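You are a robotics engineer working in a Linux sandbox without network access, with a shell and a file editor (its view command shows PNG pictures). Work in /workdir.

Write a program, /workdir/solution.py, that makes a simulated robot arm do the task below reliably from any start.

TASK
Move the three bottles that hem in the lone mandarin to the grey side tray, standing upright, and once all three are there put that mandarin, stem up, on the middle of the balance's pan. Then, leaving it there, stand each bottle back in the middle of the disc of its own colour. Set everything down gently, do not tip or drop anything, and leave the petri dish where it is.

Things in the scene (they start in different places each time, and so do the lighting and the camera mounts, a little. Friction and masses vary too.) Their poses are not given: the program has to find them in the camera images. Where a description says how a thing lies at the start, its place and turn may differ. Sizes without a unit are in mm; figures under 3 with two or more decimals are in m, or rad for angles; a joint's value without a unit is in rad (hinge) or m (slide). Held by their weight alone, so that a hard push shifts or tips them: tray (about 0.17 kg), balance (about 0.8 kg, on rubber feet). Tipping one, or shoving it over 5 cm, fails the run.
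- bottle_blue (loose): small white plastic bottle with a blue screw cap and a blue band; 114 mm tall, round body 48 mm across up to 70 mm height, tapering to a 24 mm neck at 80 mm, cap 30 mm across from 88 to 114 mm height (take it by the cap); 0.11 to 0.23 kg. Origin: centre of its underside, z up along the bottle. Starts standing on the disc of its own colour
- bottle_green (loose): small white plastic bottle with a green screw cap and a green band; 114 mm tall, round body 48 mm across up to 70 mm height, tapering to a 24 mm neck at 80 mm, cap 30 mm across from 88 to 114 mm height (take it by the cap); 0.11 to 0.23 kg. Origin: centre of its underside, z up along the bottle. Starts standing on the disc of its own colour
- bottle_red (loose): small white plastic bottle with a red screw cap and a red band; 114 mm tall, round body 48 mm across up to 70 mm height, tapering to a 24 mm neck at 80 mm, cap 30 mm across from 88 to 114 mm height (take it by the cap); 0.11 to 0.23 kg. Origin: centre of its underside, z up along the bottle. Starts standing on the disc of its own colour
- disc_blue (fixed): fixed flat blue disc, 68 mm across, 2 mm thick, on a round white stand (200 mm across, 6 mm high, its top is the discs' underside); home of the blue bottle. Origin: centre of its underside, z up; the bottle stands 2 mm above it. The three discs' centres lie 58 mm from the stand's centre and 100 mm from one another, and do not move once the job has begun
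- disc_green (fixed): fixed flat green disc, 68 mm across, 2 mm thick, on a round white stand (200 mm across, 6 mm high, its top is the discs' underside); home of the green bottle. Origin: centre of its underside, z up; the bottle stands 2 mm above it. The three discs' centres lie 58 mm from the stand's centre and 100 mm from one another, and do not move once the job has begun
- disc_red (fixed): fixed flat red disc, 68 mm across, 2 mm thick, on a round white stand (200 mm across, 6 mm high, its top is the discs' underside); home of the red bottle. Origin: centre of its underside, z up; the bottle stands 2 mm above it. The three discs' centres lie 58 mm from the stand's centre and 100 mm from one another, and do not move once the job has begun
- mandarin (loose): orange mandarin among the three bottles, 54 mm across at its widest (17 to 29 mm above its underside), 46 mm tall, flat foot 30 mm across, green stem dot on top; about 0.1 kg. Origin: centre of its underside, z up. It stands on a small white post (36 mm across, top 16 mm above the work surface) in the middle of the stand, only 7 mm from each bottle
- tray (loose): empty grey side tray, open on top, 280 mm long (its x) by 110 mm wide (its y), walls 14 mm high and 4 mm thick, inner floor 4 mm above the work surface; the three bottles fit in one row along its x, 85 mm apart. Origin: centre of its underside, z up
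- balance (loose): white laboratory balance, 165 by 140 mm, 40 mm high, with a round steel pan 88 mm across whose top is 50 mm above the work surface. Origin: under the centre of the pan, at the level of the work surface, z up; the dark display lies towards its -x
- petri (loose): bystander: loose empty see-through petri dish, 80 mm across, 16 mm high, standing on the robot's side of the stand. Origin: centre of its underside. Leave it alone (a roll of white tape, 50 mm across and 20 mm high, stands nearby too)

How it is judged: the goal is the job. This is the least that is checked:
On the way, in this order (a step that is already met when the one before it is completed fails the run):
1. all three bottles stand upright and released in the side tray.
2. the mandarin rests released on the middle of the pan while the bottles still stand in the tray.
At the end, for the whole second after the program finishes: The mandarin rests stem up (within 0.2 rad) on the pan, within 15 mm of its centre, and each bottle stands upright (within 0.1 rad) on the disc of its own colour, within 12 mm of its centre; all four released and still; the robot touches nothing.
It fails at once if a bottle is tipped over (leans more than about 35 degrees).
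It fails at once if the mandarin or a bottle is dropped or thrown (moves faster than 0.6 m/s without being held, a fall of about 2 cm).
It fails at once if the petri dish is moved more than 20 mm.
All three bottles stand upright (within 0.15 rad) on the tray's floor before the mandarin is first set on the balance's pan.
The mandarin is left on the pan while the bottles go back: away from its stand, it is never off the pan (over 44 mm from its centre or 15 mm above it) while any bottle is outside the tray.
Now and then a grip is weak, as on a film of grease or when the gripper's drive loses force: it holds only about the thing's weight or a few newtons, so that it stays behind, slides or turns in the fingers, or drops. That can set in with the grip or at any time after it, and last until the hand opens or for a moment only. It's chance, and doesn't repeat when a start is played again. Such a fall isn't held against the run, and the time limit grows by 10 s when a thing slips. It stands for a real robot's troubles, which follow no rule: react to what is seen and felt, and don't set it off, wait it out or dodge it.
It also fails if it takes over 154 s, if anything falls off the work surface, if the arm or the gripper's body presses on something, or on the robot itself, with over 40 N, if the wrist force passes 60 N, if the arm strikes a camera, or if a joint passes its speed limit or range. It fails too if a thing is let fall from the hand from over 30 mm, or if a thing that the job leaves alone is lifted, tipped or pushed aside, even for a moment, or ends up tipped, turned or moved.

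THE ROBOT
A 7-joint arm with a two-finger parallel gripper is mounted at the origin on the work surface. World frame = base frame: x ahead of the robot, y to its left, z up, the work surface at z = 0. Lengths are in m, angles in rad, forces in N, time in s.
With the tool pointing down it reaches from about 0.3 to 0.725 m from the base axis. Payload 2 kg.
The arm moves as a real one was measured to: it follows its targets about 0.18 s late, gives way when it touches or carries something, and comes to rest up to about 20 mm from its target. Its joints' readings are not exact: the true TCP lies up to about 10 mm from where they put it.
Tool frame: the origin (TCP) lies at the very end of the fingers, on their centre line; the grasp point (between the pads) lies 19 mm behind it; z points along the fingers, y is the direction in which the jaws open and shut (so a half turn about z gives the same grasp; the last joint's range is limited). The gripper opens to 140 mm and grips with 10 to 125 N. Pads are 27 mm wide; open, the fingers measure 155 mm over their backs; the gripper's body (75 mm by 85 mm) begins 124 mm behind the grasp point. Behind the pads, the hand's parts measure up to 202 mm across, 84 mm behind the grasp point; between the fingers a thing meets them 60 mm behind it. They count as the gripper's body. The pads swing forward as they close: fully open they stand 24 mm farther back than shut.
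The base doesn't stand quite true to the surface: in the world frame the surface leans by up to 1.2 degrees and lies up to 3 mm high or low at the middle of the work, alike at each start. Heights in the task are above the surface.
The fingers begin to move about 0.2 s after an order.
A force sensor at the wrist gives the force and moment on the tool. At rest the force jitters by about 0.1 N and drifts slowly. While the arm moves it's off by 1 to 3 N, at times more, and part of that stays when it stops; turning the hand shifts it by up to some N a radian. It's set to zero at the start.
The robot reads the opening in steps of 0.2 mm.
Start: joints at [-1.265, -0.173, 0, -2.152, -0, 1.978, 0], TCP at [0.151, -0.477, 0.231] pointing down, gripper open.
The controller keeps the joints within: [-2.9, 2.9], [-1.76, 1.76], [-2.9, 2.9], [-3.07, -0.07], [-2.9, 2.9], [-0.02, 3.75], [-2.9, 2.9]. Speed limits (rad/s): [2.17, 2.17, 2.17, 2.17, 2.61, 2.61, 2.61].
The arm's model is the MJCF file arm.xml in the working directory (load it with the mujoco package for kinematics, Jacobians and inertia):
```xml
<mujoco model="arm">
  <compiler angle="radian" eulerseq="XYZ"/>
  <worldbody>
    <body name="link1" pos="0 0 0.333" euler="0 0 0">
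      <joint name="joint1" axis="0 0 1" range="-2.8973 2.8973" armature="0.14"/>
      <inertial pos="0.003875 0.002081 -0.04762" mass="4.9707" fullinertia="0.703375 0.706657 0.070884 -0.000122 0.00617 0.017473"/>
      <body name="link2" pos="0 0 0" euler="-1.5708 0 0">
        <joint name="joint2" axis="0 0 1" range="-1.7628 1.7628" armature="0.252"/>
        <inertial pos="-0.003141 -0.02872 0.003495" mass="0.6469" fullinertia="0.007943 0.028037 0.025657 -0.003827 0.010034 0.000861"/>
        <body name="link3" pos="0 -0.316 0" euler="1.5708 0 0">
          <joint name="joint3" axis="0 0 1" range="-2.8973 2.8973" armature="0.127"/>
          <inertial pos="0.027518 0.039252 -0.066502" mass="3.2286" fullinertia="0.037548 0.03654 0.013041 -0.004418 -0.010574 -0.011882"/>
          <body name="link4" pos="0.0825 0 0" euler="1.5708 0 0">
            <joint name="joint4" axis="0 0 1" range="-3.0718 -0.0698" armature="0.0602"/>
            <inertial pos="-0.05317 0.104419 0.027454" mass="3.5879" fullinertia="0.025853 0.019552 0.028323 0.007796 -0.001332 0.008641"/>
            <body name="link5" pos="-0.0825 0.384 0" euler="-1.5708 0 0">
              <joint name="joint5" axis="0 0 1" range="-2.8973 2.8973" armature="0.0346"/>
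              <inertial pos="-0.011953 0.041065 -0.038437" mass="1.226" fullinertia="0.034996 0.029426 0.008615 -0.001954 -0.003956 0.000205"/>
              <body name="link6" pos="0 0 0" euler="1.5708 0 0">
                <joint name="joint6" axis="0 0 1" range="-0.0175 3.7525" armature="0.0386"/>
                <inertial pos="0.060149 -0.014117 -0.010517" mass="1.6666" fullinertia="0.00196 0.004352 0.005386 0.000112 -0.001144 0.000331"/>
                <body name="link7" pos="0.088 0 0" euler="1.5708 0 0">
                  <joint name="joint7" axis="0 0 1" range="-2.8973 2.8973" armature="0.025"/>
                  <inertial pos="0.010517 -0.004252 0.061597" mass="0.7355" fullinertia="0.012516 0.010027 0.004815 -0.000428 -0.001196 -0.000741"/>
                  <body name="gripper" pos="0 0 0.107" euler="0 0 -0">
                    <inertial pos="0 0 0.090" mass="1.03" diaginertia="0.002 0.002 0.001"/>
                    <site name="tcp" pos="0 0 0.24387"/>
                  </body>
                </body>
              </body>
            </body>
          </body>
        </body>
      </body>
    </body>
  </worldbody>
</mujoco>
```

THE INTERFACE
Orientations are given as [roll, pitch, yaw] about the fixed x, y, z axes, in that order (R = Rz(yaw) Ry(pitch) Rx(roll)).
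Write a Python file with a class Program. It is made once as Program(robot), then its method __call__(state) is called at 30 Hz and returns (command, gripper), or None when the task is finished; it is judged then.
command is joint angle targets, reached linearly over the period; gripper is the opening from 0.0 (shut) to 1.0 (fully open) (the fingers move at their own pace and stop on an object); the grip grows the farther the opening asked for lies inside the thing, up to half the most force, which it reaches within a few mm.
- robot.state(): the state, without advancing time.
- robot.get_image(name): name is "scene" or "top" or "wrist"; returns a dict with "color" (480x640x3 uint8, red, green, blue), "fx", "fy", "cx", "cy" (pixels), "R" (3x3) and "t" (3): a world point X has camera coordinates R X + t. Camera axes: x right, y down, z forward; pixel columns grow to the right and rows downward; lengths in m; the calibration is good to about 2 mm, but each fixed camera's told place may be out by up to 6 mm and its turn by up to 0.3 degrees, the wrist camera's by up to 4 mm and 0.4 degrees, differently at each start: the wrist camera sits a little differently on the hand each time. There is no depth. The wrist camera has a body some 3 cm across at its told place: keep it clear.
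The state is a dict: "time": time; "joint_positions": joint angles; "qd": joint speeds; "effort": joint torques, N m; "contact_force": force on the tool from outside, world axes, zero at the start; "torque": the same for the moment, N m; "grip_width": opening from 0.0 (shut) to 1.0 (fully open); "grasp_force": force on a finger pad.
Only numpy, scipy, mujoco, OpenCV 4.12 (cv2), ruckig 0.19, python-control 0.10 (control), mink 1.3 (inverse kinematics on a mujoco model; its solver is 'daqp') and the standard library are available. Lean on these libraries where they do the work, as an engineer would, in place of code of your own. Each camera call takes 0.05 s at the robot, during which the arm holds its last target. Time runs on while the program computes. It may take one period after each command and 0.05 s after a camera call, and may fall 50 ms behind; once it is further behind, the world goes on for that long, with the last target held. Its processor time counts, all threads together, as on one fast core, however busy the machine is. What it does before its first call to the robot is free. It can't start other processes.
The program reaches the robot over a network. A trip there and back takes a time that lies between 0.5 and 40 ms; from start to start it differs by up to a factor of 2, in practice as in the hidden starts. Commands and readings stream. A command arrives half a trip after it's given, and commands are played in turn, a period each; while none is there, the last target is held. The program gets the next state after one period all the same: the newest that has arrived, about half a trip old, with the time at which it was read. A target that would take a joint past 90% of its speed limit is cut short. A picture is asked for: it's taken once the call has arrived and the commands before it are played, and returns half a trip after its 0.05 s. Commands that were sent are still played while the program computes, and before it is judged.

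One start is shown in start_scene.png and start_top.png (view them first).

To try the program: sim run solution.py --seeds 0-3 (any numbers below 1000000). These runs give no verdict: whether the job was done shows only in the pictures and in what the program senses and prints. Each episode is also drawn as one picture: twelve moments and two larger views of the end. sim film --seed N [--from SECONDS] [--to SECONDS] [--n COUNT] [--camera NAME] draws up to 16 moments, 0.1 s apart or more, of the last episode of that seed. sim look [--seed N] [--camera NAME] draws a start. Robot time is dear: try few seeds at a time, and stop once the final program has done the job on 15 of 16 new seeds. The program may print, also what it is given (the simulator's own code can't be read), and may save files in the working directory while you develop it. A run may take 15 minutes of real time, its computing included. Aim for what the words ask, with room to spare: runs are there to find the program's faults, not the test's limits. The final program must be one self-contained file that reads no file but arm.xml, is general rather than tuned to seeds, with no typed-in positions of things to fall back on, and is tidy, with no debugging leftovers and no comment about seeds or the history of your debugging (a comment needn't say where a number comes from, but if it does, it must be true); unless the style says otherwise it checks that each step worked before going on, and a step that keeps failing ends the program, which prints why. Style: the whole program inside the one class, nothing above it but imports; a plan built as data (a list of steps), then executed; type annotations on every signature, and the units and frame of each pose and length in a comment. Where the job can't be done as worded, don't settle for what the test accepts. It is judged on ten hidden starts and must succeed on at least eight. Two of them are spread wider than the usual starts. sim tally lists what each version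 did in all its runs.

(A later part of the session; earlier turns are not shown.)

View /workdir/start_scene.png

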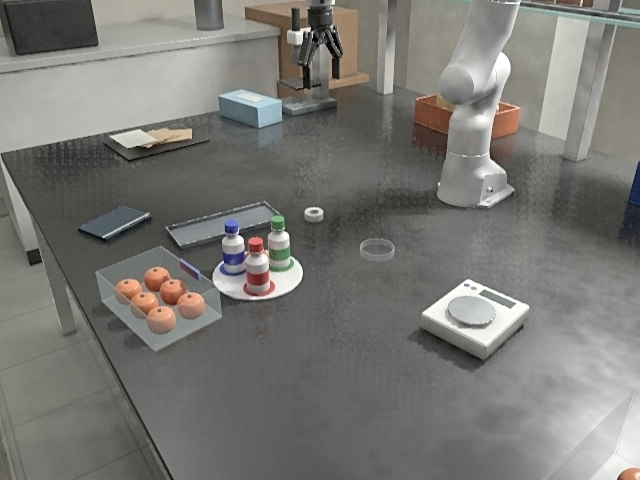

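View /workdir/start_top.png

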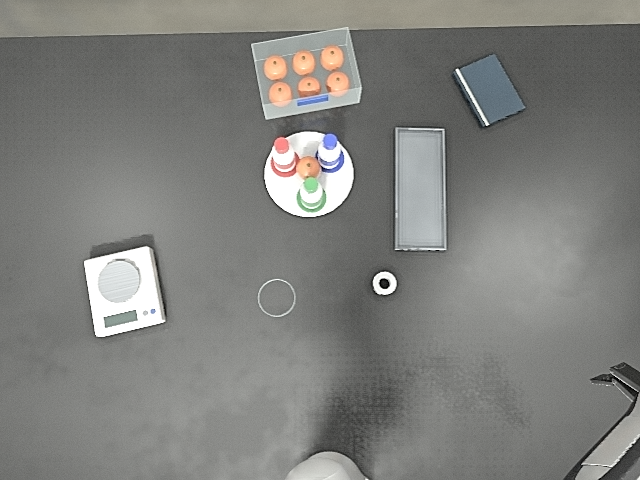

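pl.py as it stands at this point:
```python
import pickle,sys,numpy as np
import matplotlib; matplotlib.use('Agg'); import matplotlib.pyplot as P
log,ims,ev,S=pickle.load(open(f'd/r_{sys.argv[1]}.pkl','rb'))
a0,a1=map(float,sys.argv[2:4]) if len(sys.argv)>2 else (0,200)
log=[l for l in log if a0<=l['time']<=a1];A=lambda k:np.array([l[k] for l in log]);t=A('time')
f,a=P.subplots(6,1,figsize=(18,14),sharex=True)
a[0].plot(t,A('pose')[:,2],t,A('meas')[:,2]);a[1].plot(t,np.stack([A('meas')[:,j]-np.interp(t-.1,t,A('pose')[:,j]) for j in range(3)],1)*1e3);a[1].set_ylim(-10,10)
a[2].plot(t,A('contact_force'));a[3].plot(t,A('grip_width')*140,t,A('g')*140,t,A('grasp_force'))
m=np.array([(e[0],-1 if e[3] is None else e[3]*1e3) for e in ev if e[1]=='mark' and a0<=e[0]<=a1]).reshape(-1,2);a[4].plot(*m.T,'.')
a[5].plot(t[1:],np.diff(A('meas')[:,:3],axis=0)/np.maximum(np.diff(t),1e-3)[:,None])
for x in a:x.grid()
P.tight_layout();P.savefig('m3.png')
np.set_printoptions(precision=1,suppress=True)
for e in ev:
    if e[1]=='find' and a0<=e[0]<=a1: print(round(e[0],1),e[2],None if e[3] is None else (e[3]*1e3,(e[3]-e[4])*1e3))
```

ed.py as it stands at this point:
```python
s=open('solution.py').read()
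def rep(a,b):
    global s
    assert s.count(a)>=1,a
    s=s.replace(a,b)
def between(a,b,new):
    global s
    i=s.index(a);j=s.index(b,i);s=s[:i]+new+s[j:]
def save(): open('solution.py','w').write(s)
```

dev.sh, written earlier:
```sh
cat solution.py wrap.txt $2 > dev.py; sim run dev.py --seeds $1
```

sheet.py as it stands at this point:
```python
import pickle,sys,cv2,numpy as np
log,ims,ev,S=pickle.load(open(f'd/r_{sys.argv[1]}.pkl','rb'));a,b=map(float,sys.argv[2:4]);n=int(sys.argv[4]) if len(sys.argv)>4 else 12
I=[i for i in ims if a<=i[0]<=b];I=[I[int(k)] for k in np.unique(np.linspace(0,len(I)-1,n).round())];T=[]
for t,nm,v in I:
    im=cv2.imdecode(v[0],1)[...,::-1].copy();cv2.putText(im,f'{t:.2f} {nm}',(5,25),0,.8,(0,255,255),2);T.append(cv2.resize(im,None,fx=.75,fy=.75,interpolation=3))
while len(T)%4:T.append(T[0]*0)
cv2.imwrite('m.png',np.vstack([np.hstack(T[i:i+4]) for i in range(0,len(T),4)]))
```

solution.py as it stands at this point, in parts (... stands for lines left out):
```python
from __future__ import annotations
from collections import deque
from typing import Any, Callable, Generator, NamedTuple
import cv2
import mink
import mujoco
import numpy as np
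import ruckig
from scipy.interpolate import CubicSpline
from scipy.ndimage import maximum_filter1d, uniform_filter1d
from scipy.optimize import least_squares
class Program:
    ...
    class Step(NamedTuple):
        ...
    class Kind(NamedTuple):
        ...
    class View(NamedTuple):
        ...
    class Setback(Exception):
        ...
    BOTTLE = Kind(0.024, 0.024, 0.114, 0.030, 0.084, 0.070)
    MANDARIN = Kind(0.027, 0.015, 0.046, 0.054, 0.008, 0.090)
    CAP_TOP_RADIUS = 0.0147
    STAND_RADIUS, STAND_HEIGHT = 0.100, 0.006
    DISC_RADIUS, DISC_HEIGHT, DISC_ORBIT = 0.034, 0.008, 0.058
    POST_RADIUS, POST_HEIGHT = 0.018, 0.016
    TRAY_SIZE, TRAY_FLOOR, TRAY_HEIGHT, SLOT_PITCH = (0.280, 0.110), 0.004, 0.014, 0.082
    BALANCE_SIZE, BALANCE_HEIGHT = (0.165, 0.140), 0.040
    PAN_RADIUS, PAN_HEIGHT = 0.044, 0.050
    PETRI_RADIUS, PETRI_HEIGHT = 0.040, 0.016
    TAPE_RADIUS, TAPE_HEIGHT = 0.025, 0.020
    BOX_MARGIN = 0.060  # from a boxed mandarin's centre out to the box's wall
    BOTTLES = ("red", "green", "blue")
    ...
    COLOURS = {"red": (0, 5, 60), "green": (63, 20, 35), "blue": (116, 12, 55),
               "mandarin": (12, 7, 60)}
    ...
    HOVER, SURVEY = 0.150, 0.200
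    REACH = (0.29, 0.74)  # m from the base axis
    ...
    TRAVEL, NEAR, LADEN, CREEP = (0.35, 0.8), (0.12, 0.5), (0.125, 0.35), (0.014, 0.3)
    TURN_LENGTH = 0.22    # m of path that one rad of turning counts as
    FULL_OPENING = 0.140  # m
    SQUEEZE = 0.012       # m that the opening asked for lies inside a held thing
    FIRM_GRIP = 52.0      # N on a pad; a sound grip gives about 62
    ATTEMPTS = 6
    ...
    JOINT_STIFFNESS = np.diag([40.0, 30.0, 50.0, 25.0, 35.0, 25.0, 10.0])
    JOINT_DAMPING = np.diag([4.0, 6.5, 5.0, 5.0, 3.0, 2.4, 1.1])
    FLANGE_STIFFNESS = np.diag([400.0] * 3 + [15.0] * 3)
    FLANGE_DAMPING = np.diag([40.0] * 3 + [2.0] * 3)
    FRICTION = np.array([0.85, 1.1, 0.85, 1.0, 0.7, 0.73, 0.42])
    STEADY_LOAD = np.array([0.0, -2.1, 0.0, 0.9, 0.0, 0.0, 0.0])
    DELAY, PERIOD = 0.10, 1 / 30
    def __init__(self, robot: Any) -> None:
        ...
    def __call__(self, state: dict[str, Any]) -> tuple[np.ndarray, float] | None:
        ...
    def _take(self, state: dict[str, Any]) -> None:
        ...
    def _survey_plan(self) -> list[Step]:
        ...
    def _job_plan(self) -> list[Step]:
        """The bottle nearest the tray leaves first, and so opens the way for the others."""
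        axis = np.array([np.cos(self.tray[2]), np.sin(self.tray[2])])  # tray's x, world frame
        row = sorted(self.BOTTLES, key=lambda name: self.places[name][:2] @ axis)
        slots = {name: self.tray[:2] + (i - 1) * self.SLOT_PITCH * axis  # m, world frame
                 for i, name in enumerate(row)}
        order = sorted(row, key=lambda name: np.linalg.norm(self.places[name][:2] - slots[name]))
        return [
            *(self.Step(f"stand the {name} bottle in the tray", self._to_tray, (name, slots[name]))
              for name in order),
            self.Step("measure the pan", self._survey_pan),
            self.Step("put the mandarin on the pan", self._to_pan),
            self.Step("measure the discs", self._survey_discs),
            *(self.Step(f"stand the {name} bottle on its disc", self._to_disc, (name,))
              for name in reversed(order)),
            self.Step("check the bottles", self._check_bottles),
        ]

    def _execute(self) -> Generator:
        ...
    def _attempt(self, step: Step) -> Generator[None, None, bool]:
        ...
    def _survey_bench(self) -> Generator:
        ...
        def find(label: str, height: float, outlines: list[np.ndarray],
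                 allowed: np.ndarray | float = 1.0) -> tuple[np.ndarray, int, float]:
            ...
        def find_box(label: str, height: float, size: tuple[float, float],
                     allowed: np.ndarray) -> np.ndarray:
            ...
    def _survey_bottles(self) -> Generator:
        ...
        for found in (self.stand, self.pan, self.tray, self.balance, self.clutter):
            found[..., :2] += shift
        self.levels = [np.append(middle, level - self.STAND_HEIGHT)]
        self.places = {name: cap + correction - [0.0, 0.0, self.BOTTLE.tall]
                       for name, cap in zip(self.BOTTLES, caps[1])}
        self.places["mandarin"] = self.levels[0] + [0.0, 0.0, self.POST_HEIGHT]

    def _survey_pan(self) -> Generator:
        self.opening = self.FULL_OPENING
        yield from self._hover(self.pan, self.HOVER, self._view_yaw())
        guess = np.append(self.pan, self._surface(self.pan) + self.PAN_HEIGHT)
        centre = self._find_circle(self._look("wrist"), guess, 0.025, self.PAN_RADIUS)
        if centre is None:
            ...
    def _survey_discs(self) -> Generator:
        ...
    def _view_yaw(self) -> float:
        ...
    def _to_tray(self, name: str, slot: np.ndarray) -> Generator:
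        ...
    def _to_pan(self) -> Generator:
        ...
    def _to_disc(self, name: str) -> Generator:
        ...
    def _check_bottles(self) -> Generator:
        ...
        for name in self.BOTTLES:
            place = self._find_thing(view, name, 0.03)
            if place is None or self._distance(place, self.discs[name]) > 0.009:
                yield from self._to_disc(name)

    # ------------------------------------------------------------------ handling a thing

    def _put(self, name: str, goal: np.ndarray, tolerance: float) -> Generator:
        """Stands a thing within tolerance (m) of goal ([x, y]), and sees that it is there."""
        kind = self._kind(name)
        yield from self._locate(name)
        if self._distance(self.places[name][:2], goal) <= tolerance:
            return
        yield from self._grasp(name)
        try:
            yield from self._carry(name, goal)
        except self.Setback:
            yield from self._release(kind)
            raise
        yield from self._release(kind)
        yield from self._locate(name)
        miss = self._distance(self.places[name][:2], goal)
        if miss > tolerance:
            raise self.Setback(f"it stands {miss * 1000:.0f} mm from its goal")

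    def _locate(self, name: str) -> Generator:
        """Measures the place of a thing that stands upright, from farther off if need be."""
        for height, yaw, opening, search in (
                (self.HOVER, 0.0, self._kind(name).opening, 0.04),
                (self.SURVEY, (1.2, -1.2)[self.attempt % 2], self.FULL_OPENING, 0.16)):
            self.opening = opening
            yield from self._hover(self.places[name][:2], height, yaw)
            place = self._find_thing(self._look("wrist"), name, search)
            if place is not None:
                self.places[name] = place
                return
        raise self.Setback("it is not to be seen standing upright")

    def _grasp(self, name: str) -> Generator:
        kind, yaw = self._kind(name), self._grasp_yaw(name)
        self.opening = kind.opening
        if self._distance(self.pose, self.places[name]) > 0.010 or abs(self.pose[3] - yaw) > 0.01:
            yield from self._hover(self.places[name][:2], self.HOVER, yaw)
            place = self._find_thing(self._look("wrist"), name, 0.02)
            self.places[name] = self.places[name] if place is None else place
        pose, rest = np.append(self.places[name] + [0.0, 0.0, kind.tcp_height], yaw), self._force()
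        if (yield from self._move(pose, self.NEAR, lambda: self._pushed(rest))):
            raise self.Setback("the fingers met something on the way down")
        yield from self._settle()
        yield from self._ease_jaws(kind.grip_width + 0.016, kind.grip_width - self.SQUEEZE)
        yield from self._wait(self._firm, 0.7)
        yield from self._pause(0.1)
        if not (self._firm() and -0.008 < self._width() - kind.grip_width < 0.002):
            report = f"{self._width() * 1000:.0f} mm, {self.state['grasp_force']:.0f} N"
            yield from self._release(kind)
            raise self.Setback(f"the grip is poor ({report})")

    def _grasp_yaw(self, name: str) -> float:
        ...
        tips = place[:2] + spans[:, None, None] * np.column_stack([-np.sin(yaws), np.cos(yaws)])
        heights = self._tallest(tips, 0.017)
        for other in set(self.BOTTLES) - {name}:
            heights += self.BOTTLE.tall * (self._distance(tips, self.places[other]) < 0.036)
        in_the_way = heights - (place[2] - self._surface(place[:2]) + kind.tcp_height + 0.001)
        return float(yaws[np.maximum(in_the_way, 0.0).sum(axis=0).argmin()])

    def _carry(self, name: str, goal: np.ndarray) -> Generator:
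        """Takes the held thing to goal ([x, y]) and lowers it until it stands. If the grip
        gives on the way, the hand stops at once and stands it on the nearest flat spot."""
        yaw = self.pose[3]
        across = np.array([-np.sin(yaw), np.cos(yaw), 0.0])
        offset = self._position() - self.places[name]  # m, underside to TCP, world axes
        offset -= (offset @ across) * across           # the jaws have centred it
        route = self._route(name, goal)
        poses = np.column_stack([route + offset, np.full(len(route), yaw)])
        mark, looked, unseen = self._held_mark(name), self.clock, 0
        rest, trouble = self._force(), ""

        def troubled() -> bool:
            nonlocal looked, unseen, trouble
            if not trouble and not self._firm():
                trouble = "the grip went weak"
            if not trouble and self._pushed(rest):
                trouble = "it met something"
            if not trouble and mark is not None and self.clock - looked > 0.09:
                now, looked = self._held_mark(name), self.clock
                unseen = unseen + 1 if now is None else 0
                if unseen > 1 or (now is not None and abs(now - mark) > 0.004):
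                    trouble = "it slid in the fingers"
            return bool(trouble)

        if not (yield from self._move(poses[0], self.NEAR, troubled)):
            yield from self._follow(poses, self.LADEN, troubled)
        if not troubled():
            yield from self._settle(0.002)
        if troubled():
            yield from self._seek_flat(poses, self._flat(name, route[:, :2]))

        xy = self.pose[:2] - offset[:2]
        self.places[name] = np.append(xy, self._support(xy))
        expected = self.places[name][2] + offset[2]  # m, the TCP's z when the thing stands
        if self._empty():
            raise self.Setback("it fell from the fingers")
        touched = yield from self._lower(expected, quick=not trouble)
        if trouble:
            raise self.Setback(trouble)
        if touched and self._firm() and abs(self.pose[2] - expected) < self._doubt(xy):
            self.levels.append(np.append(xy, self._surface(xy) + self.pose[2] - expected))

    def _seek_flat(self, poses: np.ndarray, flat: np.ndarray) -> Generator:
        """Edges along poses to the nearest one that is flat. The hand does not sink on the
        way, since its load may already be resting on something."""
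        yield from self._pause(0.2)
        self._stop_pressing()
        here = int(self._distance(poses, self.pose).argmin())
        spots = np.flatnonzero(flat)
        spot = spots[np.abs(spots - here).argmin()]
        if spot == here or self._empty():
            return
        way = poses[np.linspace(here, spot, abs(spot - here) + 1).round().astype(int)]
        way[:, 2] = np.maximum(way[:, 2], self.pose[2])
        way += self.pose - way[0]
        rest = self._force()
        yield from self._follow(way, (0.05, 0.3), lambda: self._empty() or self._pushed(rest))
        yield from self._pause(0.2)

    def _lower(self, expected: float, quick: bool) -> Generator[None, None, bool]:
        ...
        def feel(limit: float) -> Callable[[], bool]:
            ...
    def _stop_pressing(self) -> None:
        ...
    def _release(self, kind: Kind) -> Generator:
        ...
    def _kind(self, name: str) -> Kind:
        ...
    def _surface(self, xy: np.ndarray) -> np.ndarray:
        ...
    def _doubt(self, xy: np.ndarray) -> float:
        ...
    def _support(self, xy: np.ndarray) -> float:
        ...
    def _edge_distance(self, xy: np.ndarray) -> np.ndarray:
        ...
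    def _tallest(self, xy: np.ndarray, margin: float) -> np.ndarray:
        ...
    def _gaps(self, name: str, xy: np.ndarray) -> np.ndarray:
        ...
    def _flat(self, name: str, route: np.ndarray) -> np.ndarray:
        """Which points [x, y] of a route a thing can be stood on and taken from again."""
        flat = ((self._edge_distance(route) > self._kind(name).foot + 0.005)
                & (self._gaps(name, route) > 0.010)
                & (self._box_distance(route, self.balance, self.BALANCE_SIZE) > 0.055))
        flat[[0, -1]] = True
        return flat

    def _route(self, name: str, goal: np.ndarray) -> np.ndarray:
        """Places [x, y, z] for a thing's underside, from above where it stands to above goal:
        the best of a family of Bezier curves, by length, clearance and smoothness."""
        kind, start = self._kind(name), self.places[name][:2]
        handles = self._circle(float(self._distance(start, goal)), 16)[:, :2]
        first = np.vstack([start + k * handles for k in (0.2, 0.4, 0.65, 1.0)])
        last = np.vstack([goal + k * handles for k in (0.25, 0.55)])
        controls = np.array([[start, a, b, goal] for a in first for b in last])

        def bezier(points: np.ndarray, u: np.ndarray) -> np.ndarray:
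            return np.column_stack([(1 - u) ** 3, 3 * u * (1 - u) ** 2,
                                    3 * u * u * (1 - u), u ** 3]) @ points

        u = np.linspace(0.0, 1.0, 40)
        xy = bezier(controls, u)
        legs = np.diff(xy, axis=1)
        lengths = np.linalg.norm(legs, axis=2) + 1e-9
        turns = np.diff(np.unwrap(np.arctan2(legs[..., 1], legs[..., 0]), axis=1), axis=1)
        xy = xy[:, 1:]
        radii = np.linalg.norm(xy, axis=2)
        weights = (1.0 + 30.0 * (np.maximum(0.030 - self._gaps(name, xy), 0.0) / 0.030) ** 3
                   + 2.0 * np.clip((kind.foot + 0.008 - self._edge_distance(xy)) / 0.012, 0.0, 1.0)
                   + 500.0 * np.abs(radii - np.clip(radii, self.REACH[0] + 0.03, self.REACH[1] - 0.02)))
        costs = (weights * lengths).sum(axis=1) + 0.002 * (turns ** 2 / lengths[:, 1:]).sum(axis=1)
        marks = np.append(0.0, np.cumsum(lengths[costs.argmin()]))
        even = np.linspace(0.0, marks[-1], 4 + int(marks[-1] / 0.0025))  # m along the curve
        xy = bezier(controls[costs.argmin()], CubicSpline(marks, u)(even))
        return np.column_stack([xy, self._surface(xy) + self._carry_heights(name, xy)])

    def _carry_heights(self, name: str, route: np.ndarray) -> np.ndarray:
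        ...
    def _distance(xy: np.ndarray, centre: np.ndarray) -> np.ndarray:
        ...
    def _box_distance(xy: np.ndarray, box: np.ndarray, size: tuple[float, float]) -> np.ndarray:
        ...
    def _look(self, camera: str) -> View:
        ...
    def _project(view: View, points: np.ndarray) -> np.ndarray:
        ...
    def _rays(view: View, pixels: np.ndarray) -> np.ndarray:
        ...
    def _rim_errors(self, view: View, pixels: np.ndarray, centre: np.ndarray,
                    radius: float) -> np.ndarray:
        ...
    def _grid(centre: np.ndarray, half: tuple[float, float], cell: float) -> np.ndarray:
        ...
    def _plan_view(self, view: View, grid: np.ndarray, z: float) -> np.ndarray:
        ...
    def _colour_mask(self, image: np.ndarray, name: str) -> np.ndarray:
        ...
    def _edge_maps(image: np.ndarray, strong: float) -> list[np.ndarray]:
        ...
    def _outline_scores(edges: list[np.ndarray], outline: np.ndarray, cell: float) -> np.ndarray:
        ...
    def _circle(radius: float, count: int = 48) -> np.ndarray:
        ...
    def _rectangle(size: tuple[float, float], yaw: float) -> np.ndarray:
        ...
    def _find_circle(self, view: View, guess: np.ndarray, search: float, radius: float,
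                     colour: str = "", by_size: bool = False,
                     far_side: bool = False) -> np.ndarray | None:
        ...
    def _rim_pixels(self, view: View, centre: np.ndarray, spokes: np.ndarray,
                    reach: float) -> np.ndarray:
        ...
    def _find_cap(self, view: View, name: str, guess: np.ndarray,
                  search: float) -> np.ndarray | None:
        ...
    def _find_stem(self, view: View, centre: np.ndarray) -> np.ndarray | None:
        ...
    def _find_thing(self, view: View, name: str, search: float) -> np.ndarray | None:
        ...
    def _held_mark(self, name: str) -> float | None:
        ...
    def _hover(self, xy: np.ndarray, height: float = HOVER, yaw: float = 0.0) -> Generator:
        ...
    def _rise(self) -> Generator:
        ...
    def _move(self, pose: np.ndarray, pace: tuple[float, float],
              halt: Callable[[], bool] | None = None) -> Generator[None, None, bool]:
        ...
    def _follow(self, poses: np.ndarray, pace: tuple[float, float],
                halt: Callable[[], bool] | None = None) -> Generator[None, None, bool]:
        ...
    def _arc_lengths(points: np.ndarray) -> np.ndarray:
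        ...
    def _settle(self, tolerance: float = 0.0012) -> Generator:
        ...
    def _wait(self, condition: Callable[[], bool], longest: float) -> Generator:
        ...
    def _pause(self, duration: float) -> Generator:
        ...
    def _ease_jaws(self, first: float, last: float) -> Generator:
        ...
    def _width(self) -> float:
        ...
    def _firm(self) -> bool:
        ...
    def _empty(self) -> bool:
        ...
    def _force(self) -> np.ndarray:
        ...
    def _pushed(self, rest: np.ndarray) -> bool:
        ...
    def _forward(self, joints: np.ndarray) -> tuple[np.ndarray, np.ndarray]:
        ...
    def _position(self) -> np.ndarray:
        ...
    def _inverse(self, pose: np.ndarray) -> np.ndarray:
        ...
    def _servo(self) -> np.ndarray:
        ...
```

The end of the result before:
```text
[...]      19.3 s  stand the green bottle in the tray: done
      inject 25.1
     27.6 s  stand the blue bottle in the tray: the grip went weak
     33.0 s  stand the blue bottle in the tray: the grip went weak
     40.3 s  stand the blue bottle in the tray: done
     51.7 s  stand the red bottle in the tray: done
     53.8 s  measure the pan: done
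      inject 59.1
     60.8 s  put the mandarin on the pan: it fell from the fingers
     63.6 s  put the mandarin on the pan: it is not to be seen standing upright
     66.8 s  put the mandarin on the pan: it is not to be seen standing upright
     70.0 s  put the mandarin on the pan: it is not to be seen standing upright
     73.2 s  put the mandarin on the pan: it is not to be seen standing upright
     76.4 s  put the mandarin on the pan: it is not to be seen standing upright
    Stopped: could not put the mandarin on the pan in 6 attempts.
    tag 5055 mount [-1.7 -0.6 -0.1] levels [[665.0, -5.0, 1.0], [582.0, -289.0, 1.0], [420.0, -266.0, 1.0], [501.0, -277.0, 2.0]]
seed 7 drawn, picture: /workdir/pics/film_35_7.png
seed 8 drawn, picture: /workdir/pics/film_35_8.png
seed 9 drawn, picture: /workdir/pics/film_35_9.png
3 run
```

```bash
cd /workdir; python sheet.py 5055 58.9 64 8; cp m.png m2.png;  python sheet.py 38165 85.2 98 40; python - <<'E'
import pickle,cv2,numpy as np
log,ims,ev,S=pickle.load(open('d/r_38165.pkl','rb'))
I=[i for i in ims if 85.3<i[0]<99];k=[j for j,i in enumerate(I) if i[1]!='_held_mark'];sel=sorted(set([k[0]-1,*k,k[0]+1,k[-1]-2,k[-1]-4]))[:8];T=[]
for j in sel:
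    t,nm,v=I[j];im=cv2.imdecode(v[0],1)[...,::-1].copy();cv2.putText(im,f'{t:.2f} {nm}',(5,25),0,.8,(0,255,255),2);T.append(cv2.resize(im,None,fx=.75,fy=.75))
while len(T)%4:T.append(T[0]*0)
cv2.imwrite('m.png',np.vstack([cv2.imread('m2.png')]+[np.hstack(T[i:i+4]) for i in range(0,len(T),4)]))
E
python pl.py 38165 82 105
```

View /workdir/m.png

View /workdir/m3.png

```text
82.8 red (array([486.5, 250.7,   8.5]), array([-1.5,  0. ,  2.3]))
89.5 red (array([491.8, 248.1,   8.4]), array([ 4.9, 19.7, -0.1]))
90.2 red (array([491.5, 248.7,   8.4]), array([-0.3,  0.6,  0. ]))
97.8 red (array([546.3, -42.3,  11.7]), array([ -2.1, -30.9,  -0.1]))
98.7 red (array([546.5, -42.6,  11.7]), array([ 0.2, -0.2, -0. ]))
104.0 red (array([548.4, -11.5,  11.6]), array([ 0., -0.,  0.]))
```

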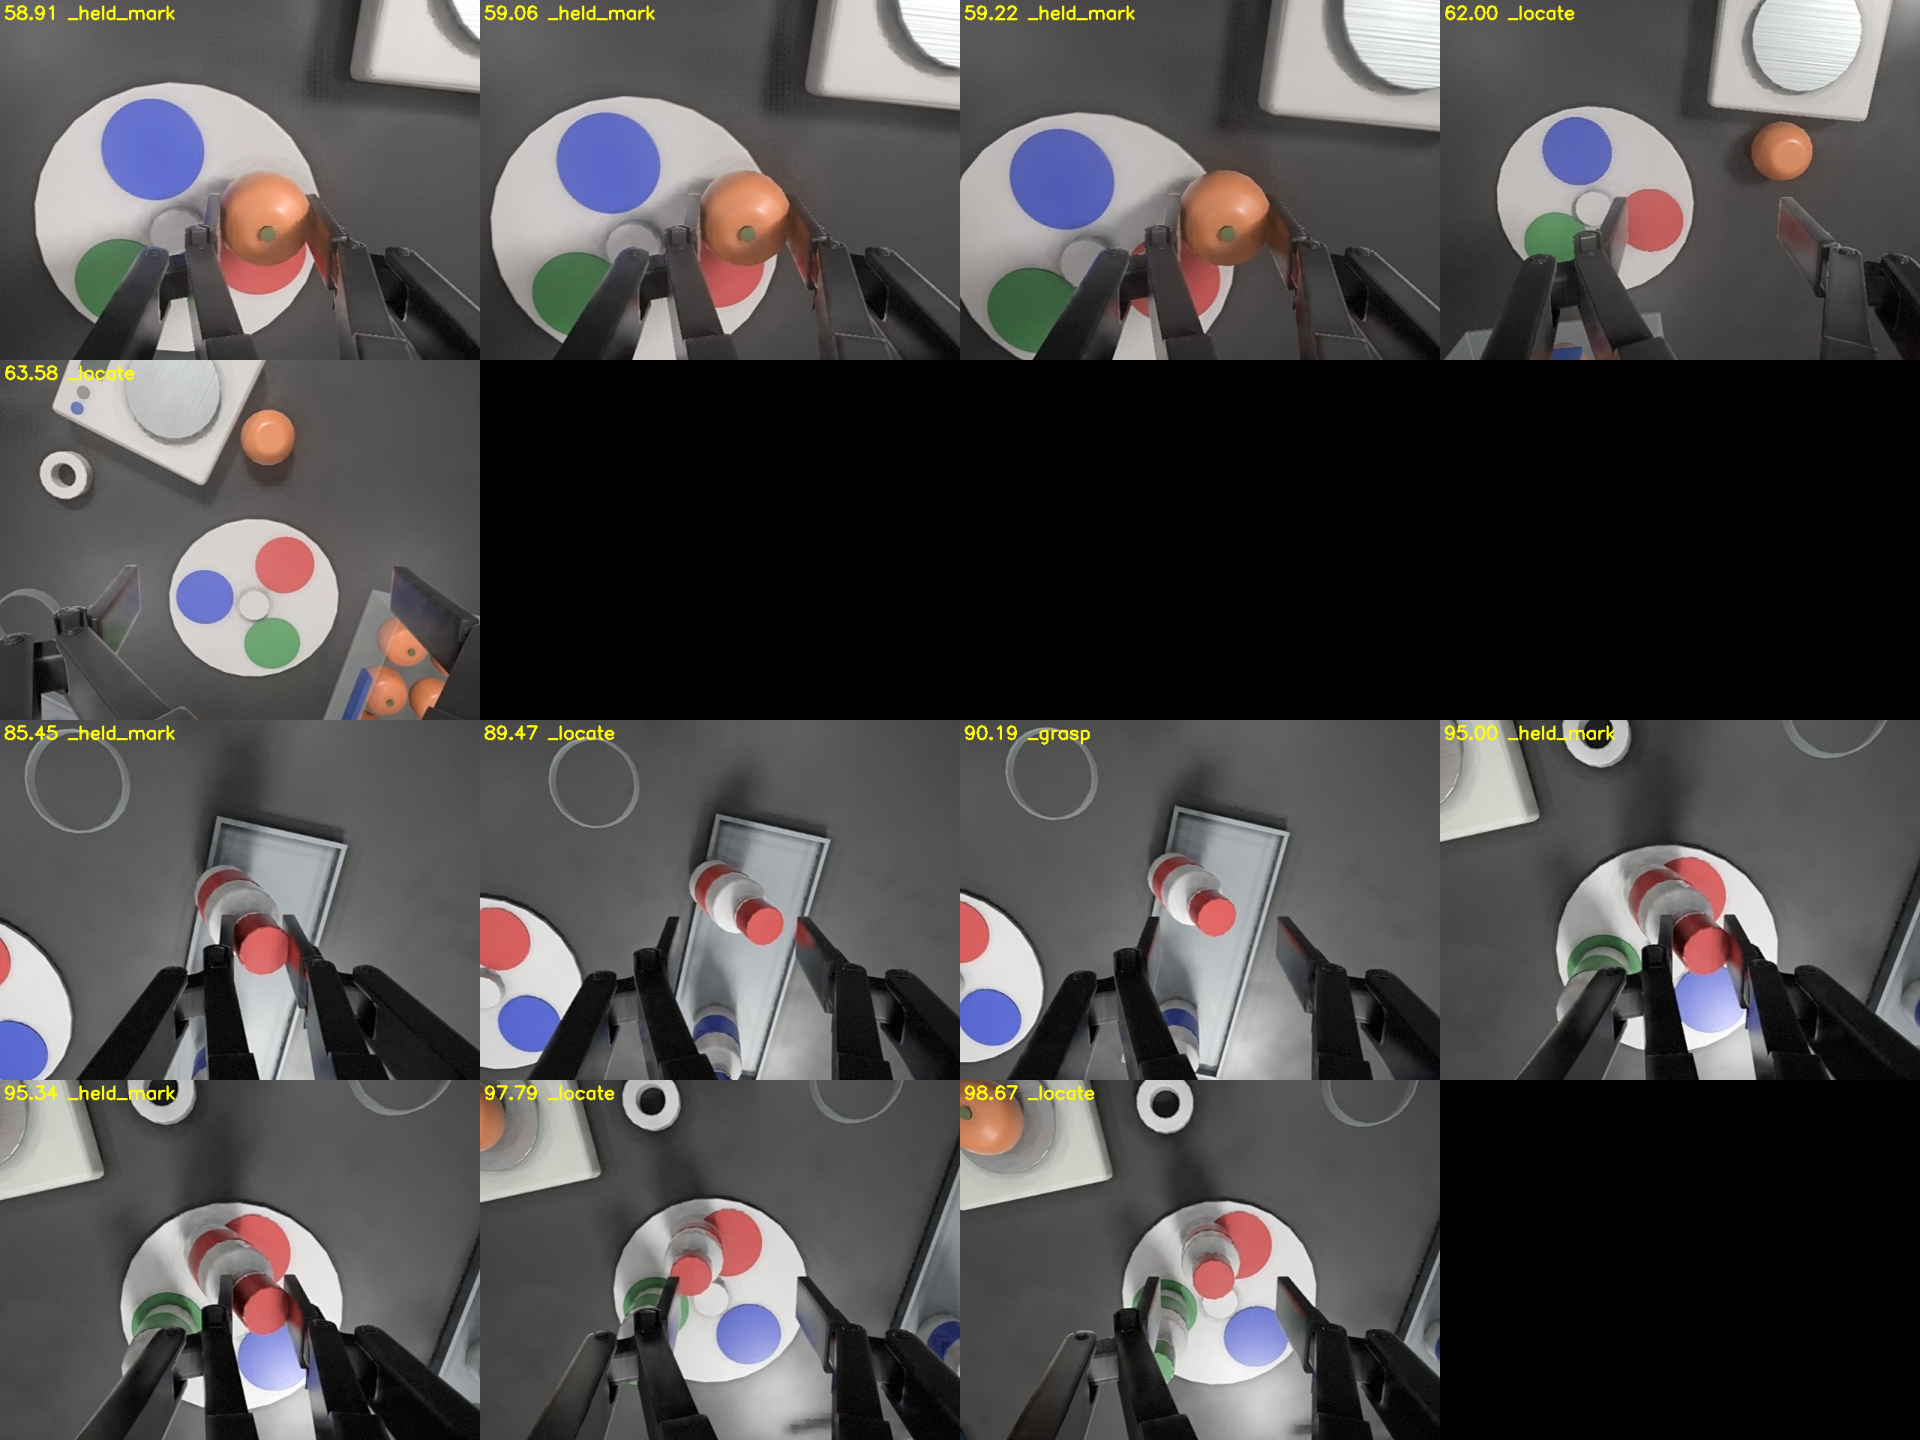

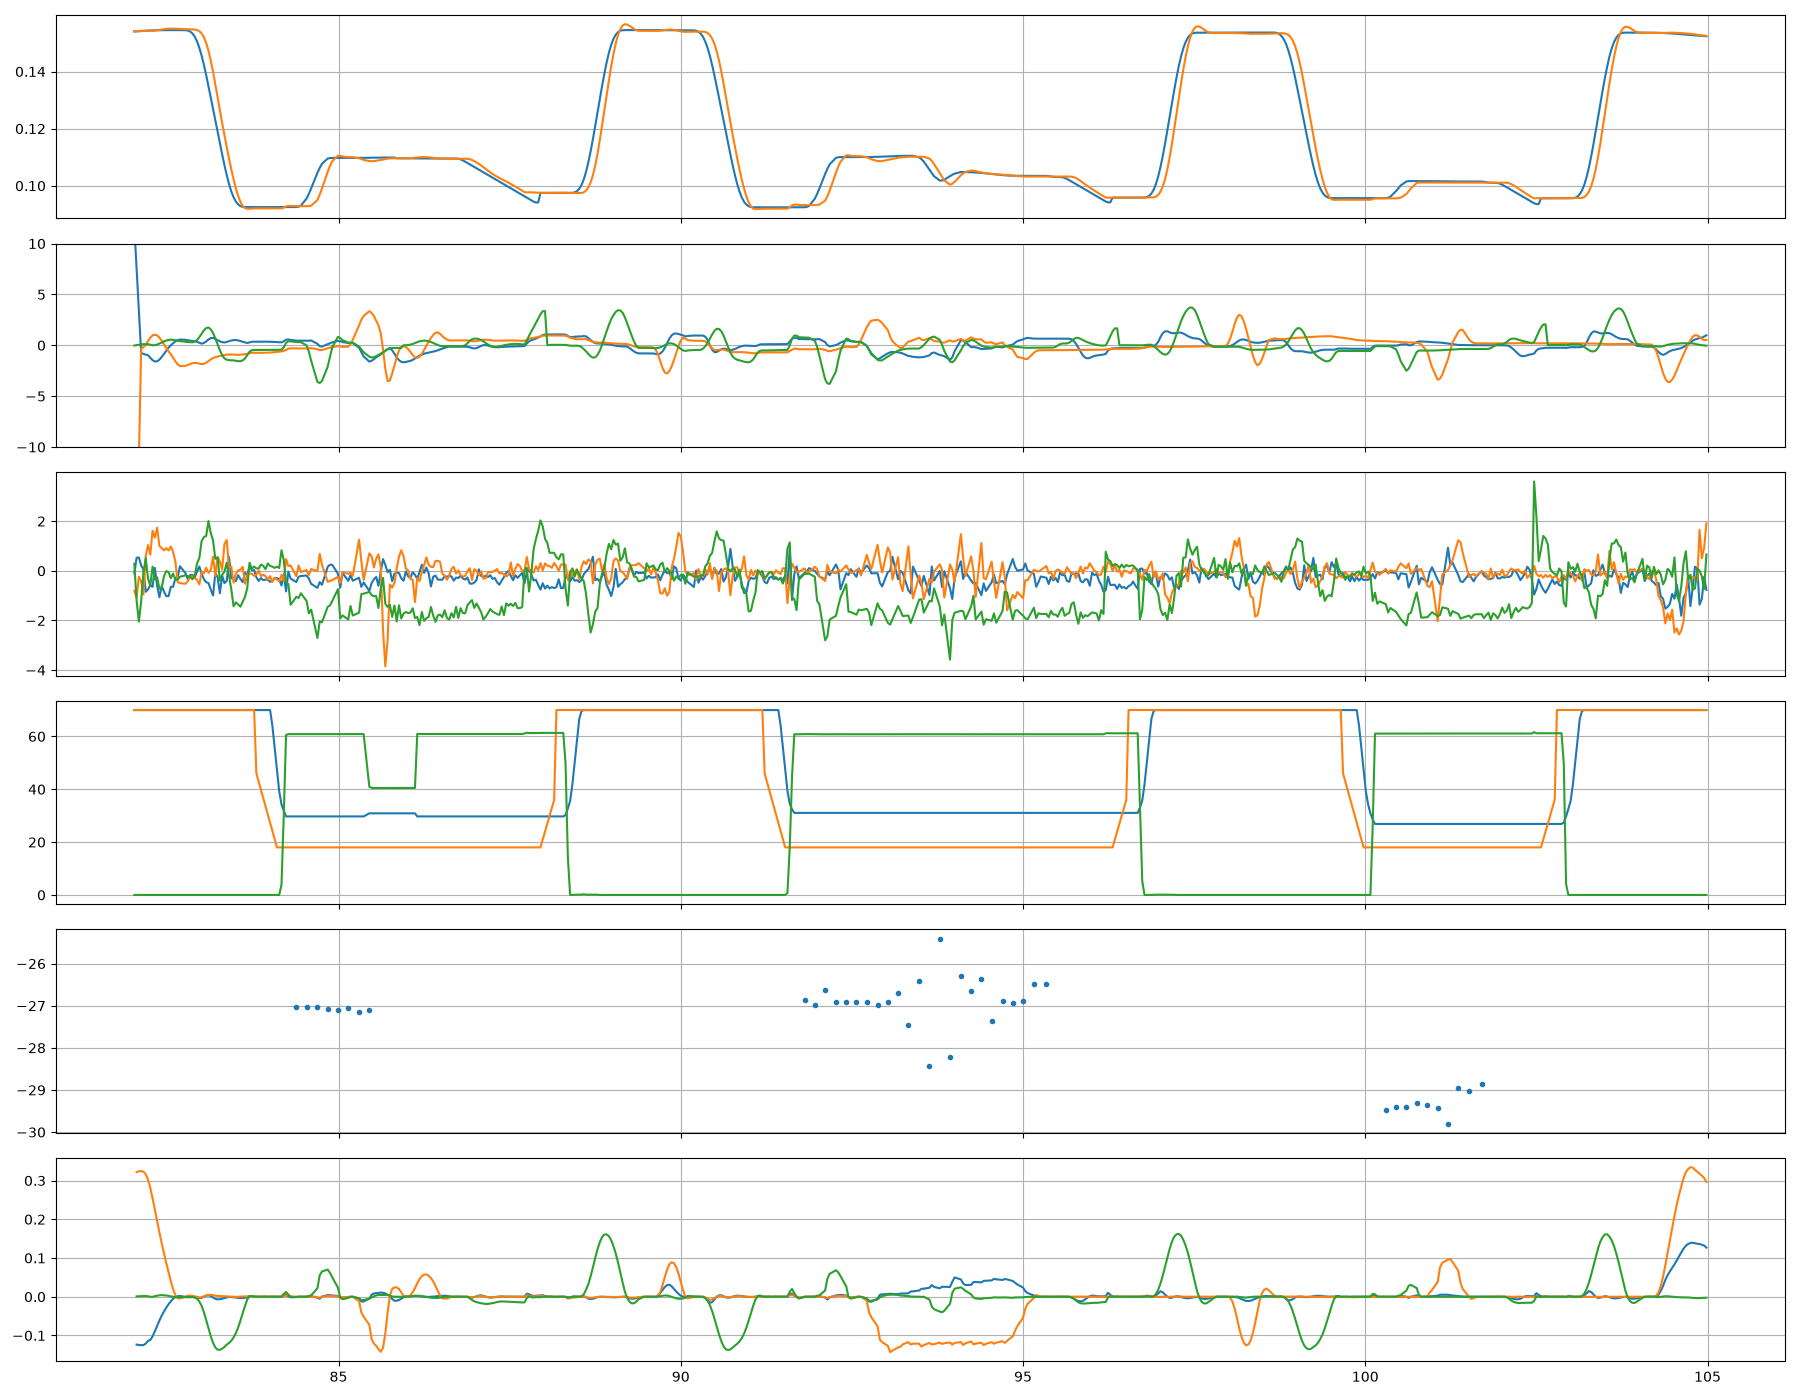

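```bash
cd /workdir; python - <<'E'
from ed import *
between('    def _put(','    def _locate(','''    def _put(self, name: str, goal: np.ndarray, tolerance: float) -> Generator:
        """Stands a thing within tolerance (m) of goal ([x, y]), and sees that it is there.
        A thing that has slipped is taken again wherever it is: it may lean on an edge."""
        yield from self._locate(name)
        yield from self._grasp(name)
        if self._askew(name):  # let go on open ground, it rocks upright
            yield from self._deliver(name, self._open_ground(name))
            raise self.Setback("it was askew in the fingers")
        yield from self._deliver(name, goal)
        yield from self._locate(name)
        miss = self._distance(self.places[name], goal)
        if miss > tolerance:
            raise self.Setback(f"it stands {miss * 1000:.0f} mm from its goal")

    def _deliver(self, name: str, goal: np.ndarray) -> Generator:
        trouble = yield from self._carry(name, goal)
        yield from self._release(self._kind(name))
        if trouble:
            raise self.Setback(trouble)

    def _askew(self, name: str) -> bool:
        """A cap held square sinks about 3.5 mm into the pads; one held aslant is wider."""
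        return name != "mandarin" and self._width() > self.BOTTLE.grip_width - 0.0012

''')
rep('''def _carry(self, name: str, goal: np.ndarray) -> Generator:''','''def _carry(self, name: str, goal: np.ndarray) -> Generator[None, None, str]:''')
rep('''stands it on the nearest flat spot."""''','''stands it on the nearest flat spot.
        Returns what went wrong, if anything."""''')
between('''            raise self.Setback("it fell from the fingers")''','    def _seek_flat','''            return "it fell from the fingers"
        touched = yield from self._lower(expected, quick=not trouble)
        if not trouble and not (touched and self._firm()):
            return "it was not felt to come to stand"
        if not trouble and abs(self.pose[2] - expected) < self._doubt(xy):
            self.levels.append(np.append(xy, self._surface(xy) + self.pose[2] - expected))
        return trouble

''')
rep('''    def _route(''','''    def _open_ground(self, name: str) -> np.ndarray:
        """The nearest [x, y] to a thing that is well clear of all edges and obstacles."""
        xy = self._grid(self.places[name][:2], (0.2, 0.2), 0.01).reshape(-1, 2)
        room = np.minimum(self._edge_distance(xy) - self._kind(name).foot, self._gaps(name, xy))
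        return xy[(self._distance(xy, self.places[name]) + 10 * np.maximum(0.04 - room, 0.0)
                   + 10 * self._out_of_reach(xy)).argmin()]

    def _out_of_reach(self, xy: np.ndarray) -> np.ndarray:
        """How far (m) xy lies outside the ring in which the arm works with ease."""
        radii = np.linalg.norm(xy, axis=-1)
        return np.abs(radii - np.clip(radii, self.REACH[0] + 0.03, self.REACH[1] - 0.02))

    def _route(''')
rep("        radii = np.linalg.norm(xy, axis=2)\n","")
rep("np.abs(radii - np.clip(radii, self.REACH[0] + 0.03, self.REACH[1] - 0.02)))\n        costs","self._out_of_reach(xy))\n        costs")
rep("-0.008 < self._width() - kind.grip_width < 0.002","-0.008 < self._width() - kind.grip_width < 0.007")
save()
s=open('inj.txt').read().replace("try: yield from super()._carry(n,g)","try: return (yield from super()._carry(n,g))");open('inj.txt','w').write(s)
E
cat > st3.py <<'E'
import pickle,glob,cv2,numpy as np
from solution import Program
T=[]
for f in sorted(glob.glob('d/r_*')):
    try: log,ims,ev,S=pickle.load(open(f,'rb'))
    except Exception: continue
    if not S: continue
    p=Program(None);p.__dict__.update(S)
    A=lambda k:np.array([l[k] for l in log]);w=A('grip_width')*140;k=(A('grasp_force')>58)&(w<35)
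    print(f,np.unique(w[k].round(1),return_counts=True)[0][np.unique(w[k].round(1),return_counts=True)[1]>25])
    def tile(v,os):
        v=Program.View(cv2.imdecode(v[0],1),*v[1:]);im=v.image[...,::-1].copy()
        for c,o,z in os:
            for q in p._project(v,np.c_[o[:,:2]+c[:2],np.full(len(o),z+p._surface(c[:2]))]): cv2.circle(im,tuple(np.round(q).astype(int)),2,(0,0,255),-1)
        T.append(cv2.resize(im,None,fx=.6,fy=.6,interpolation=3))
    L=[i for i in ims if i[1]=='_locate' and p._distance(i[2][3],p.tray+[-.08,0,0])<.1]
    if L: tile(L[0][2],[(p.tray,p._rectangle(p.TRAY_SIZE,p.tray[2]),.014)]+[(c,p._circle(c[2],16),.018) for c in p.clutter[-2:]])
    L=[i for i in ims if i[1]=='_survey_pan']
    if L: tile(L[0][2],[(p.balance,p._rectangle(p.BALANCE_SIZE,p.balance[2]),.04),(p.pan,p._circle(.044,16),.05)])
while len(T)%5:T.append(T[0]*0)
cv2.imwrite('m.png',np.vstack([np.hstack(T[i:i+5]) for i in range(0,len(T),5)]))
E
python st3.py
```

View /workdir/m.png

```text
d/r_38165.pkl [26.1 26.2 26.9 29.7 31.1]
d/r_43459.pkl [25.4 25.9 26.1 26.7 26.9]
d/r_5055.pkl [24.9 25.6 26.2 26.9 27.1]
d/r_53730.pkl [25.7 26.2 26.6 27.1]
d/r_69420.pkl [26.9]
d/r_74964.pkl [25.2 26.1 26.9 27.1 29.4]
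d/r_88484.pkl [26.4 26.6]
d/r_99084.pkl [26.6 26.7]
```

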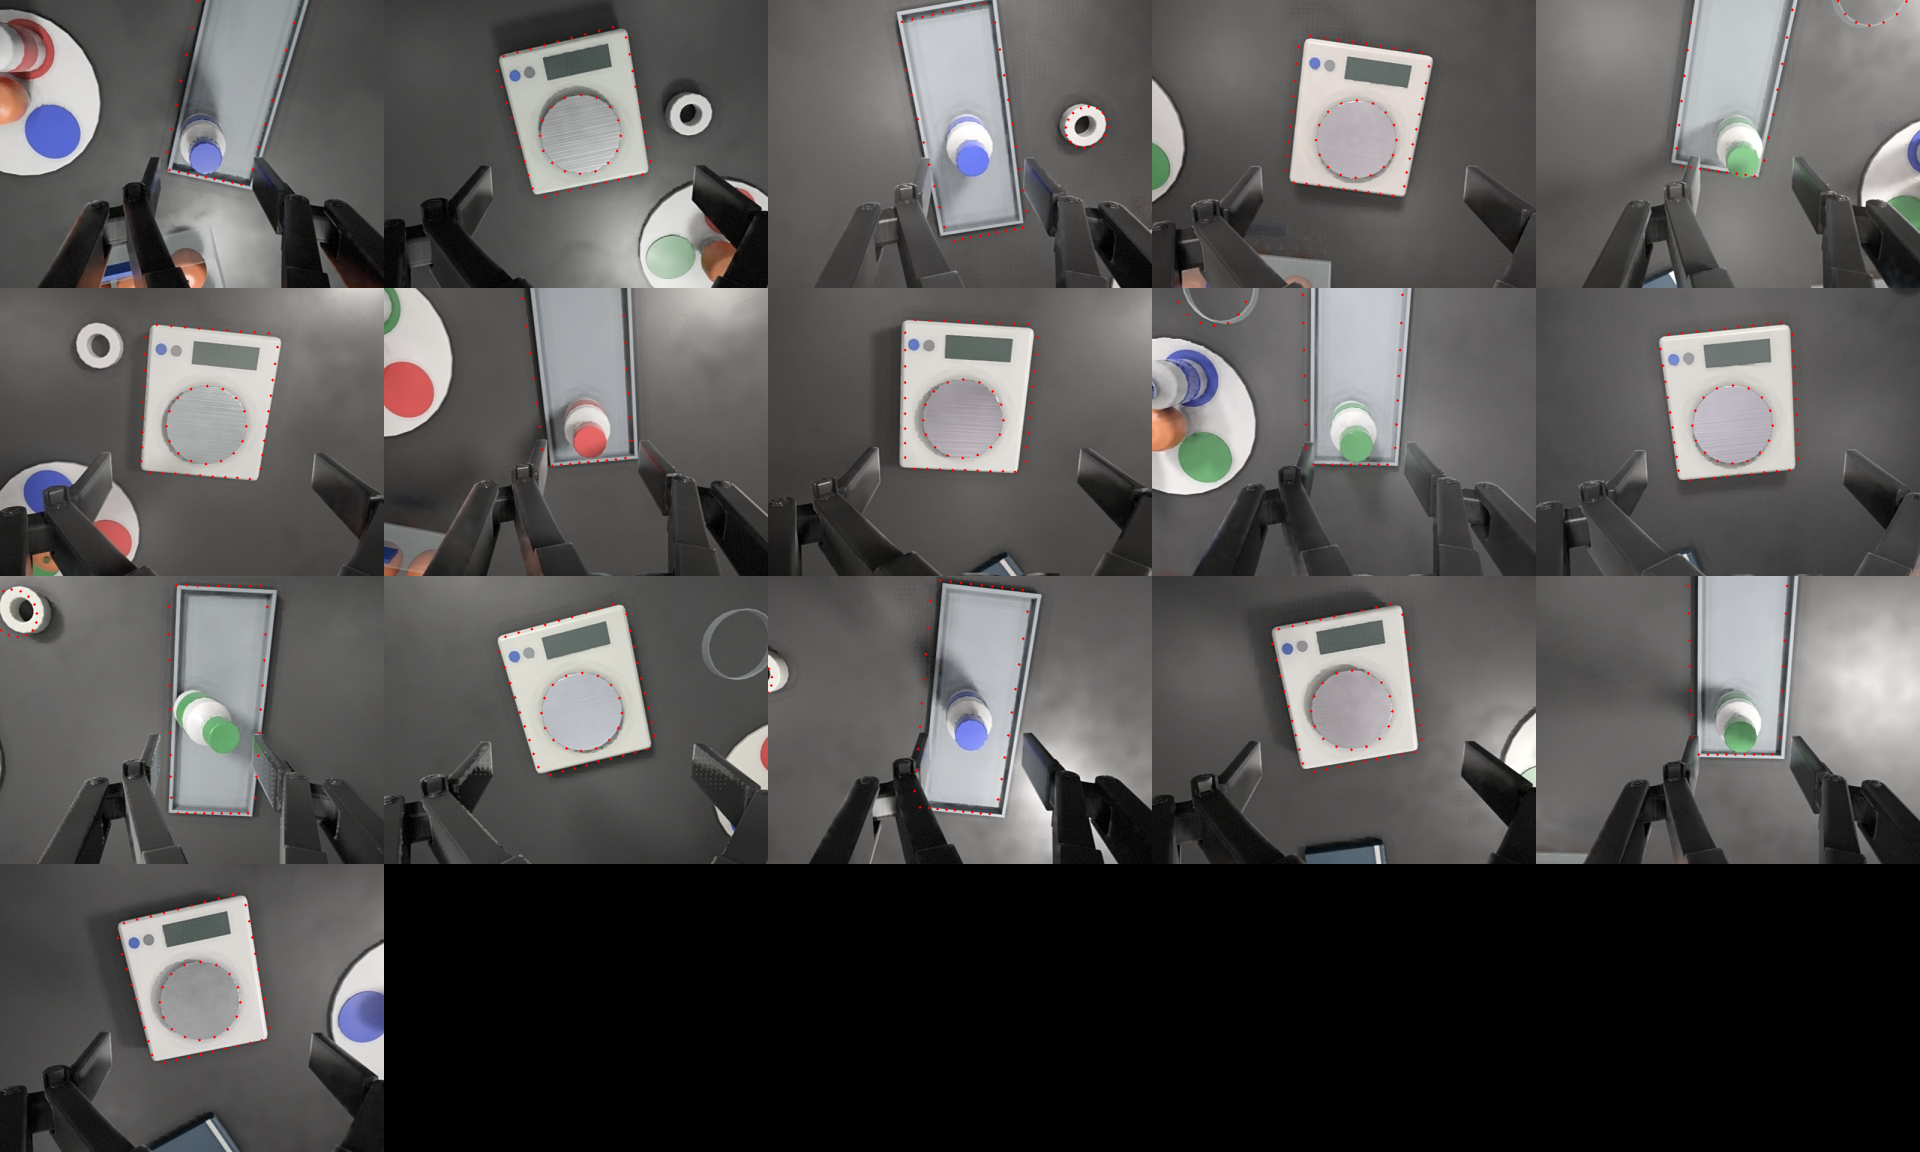

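```bash
cd /workdir; python - <<'E'
from ed import *
rep('''                & (self._gaps(name, route) > 0.010)
''','''                & (self._gaps(name, route) > 0.010)
                & (np.abs(self._box_distance(route, self.tray, self.TRAY_SIZE)) > 0.042)
''')
save()
E
cat > inj2.txt <<'E'
Base2=Program
class Program(Base2):
    done=set(); armed=None; fire=None
    def _carry(s,n,g):
        if n not in s.done and n!='mandarin': s.armed=np.random.uniform(.01,.06); s.dur=np.random.choice([.22,.7])
        s.nm=n
        try: return (yield from super()._carry(n,g))
        finally: s.armed=s.fire=None
    def __call__(s,st):
        o=super().__call__(st)
        if o is None: return o
        if s.armed and s._box_distance(s.pose[:2],s.tray,s.TRAY_SIZE)<s.armed:
            print('  inject',round(s.state['time'],1),round(s.armed,3),s.dur); s.armed=None; s.fire=s.clock; s.done.add(s.nm)
        if s.fire and s.clock<s.fire+s.dur: return o[0],.0303/.14
        return o
E
sh dev.sh 10-11 inj2.txt
```

```text
seed 10: ran (105.56 s, 1.14 s of it while the program computed)
  peaks (forces smoothed over 0.04 s; joint_speed as a share of its limit): {'wrist_N': 4.08, 'joint_speed': 0.63}
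  printed:
      0.1 s  find the things on the bench: done
      5.0 s  find the bottles: done
      9.3 s  stand the blue bottle in the tray: the grip went weak
      inject 13.7 0.04 0.7
     16.2 s  stand the blue bottle in the tray: the grip went weak
     25.0 s  stand the blue bottle in the tray: done
      inject 32.8 0.038 0.22
     36.3 s  stand the green bottle in the tray: the grip went weak
     43.2 s  stand the green bottle in the tray: done
      inject 48.5 0.059 0.7
     50.4 s  stand the red bottle in the tray: the grip went weak
     58.2 s  stand the red bottle in the tray: done
     60.7 s  measure the pan: done
     72.3 s  put the mandarin on the pan: done
     74.3 s  measure the discs: done
     84.2 s  stand the red bottle on its disc: done
     93.6 s  stand the green bottle on its disc: done
    103.0 s  stand the blue bottle on its disc: done
    104.0 s  check the bottles: done
    Finished.
    tag 63932 mount [ 3.4 -3.3 -0.8] levels [[655.0, -111.0, -2.0], [445.0, -315.0, 0.0], [527.0, -323.0, -0.0], [364.0, -306.0, 1.0], [535.0, 292.0, 1.0], [601.0, -89.0, -2.0], [700.0, -74.0, -2.0], [664.0, -167.0, -2.0]]
seed 11: ran (127.35 s, 1.71 s of it while the program computed)
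  peaks (forces smoothed over 0.04 s; joint_speed as a share of its limit): {'wrist_N': 3.52, 'joint_speed': 0.63}
  printed:
      0.1 s  find the things on the bench: done
      5.2 s  find the bottles: done
      inject 11.1 0.05 0.7
     13.9 s  stand the blue bottle in the tray: the grip went weak
     22.8 s  stand the blue bottle in the tray: done
      inject 30.0 0.043 0.22
     32.7 s  stand the green bottle in the tray: the grip went weak
     39.1 s  stand the green bottle in the tray: the grip went weak
     43.0 s  stand the green bottle in the tray: the grip went weak
     48.8 s  stand the green bottle in the tray: it was not felt to come to stand
     55.7 s  stand the green bottle in the tray: done
      inject 65.6 0.014 0.7
     68.4 s  stand the red bottle in the tray: the grip went weak
     75.5 s  stand the red bottle in the tray: done
     78.4 s  measure the pan: done
     88.8 s  put the mandarin on the pan: done
     90.5 s  measure the discs: done
    102.6 s  stand the red bottle on its disc: done
    114.0 s  stand the green bottle on its disc: done
    124.6 s  stand the blue bottle on its disc: done
    125.7 s  check the bottles: done
    Finished.
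    tag 80093 mount [-1.7 -4.5 -1.1] levels [[504.0, -111.0, 1.0], [531.0, 324.0, 1.0], [369.0, 346.0, 1.0], [450.0, 335.0, 1.0], [460.0, -425.0, 2.0], [506.0, -169.0, -1.0], [453.0, -83.0, -1.0], [553.0, -81.0, -1.0]]
seed 10 drawn, picture: /workdir/pics/film_37_10.png
seed 11 drawn, picture: /workdir/pics/film_37_11.png
2 run
```

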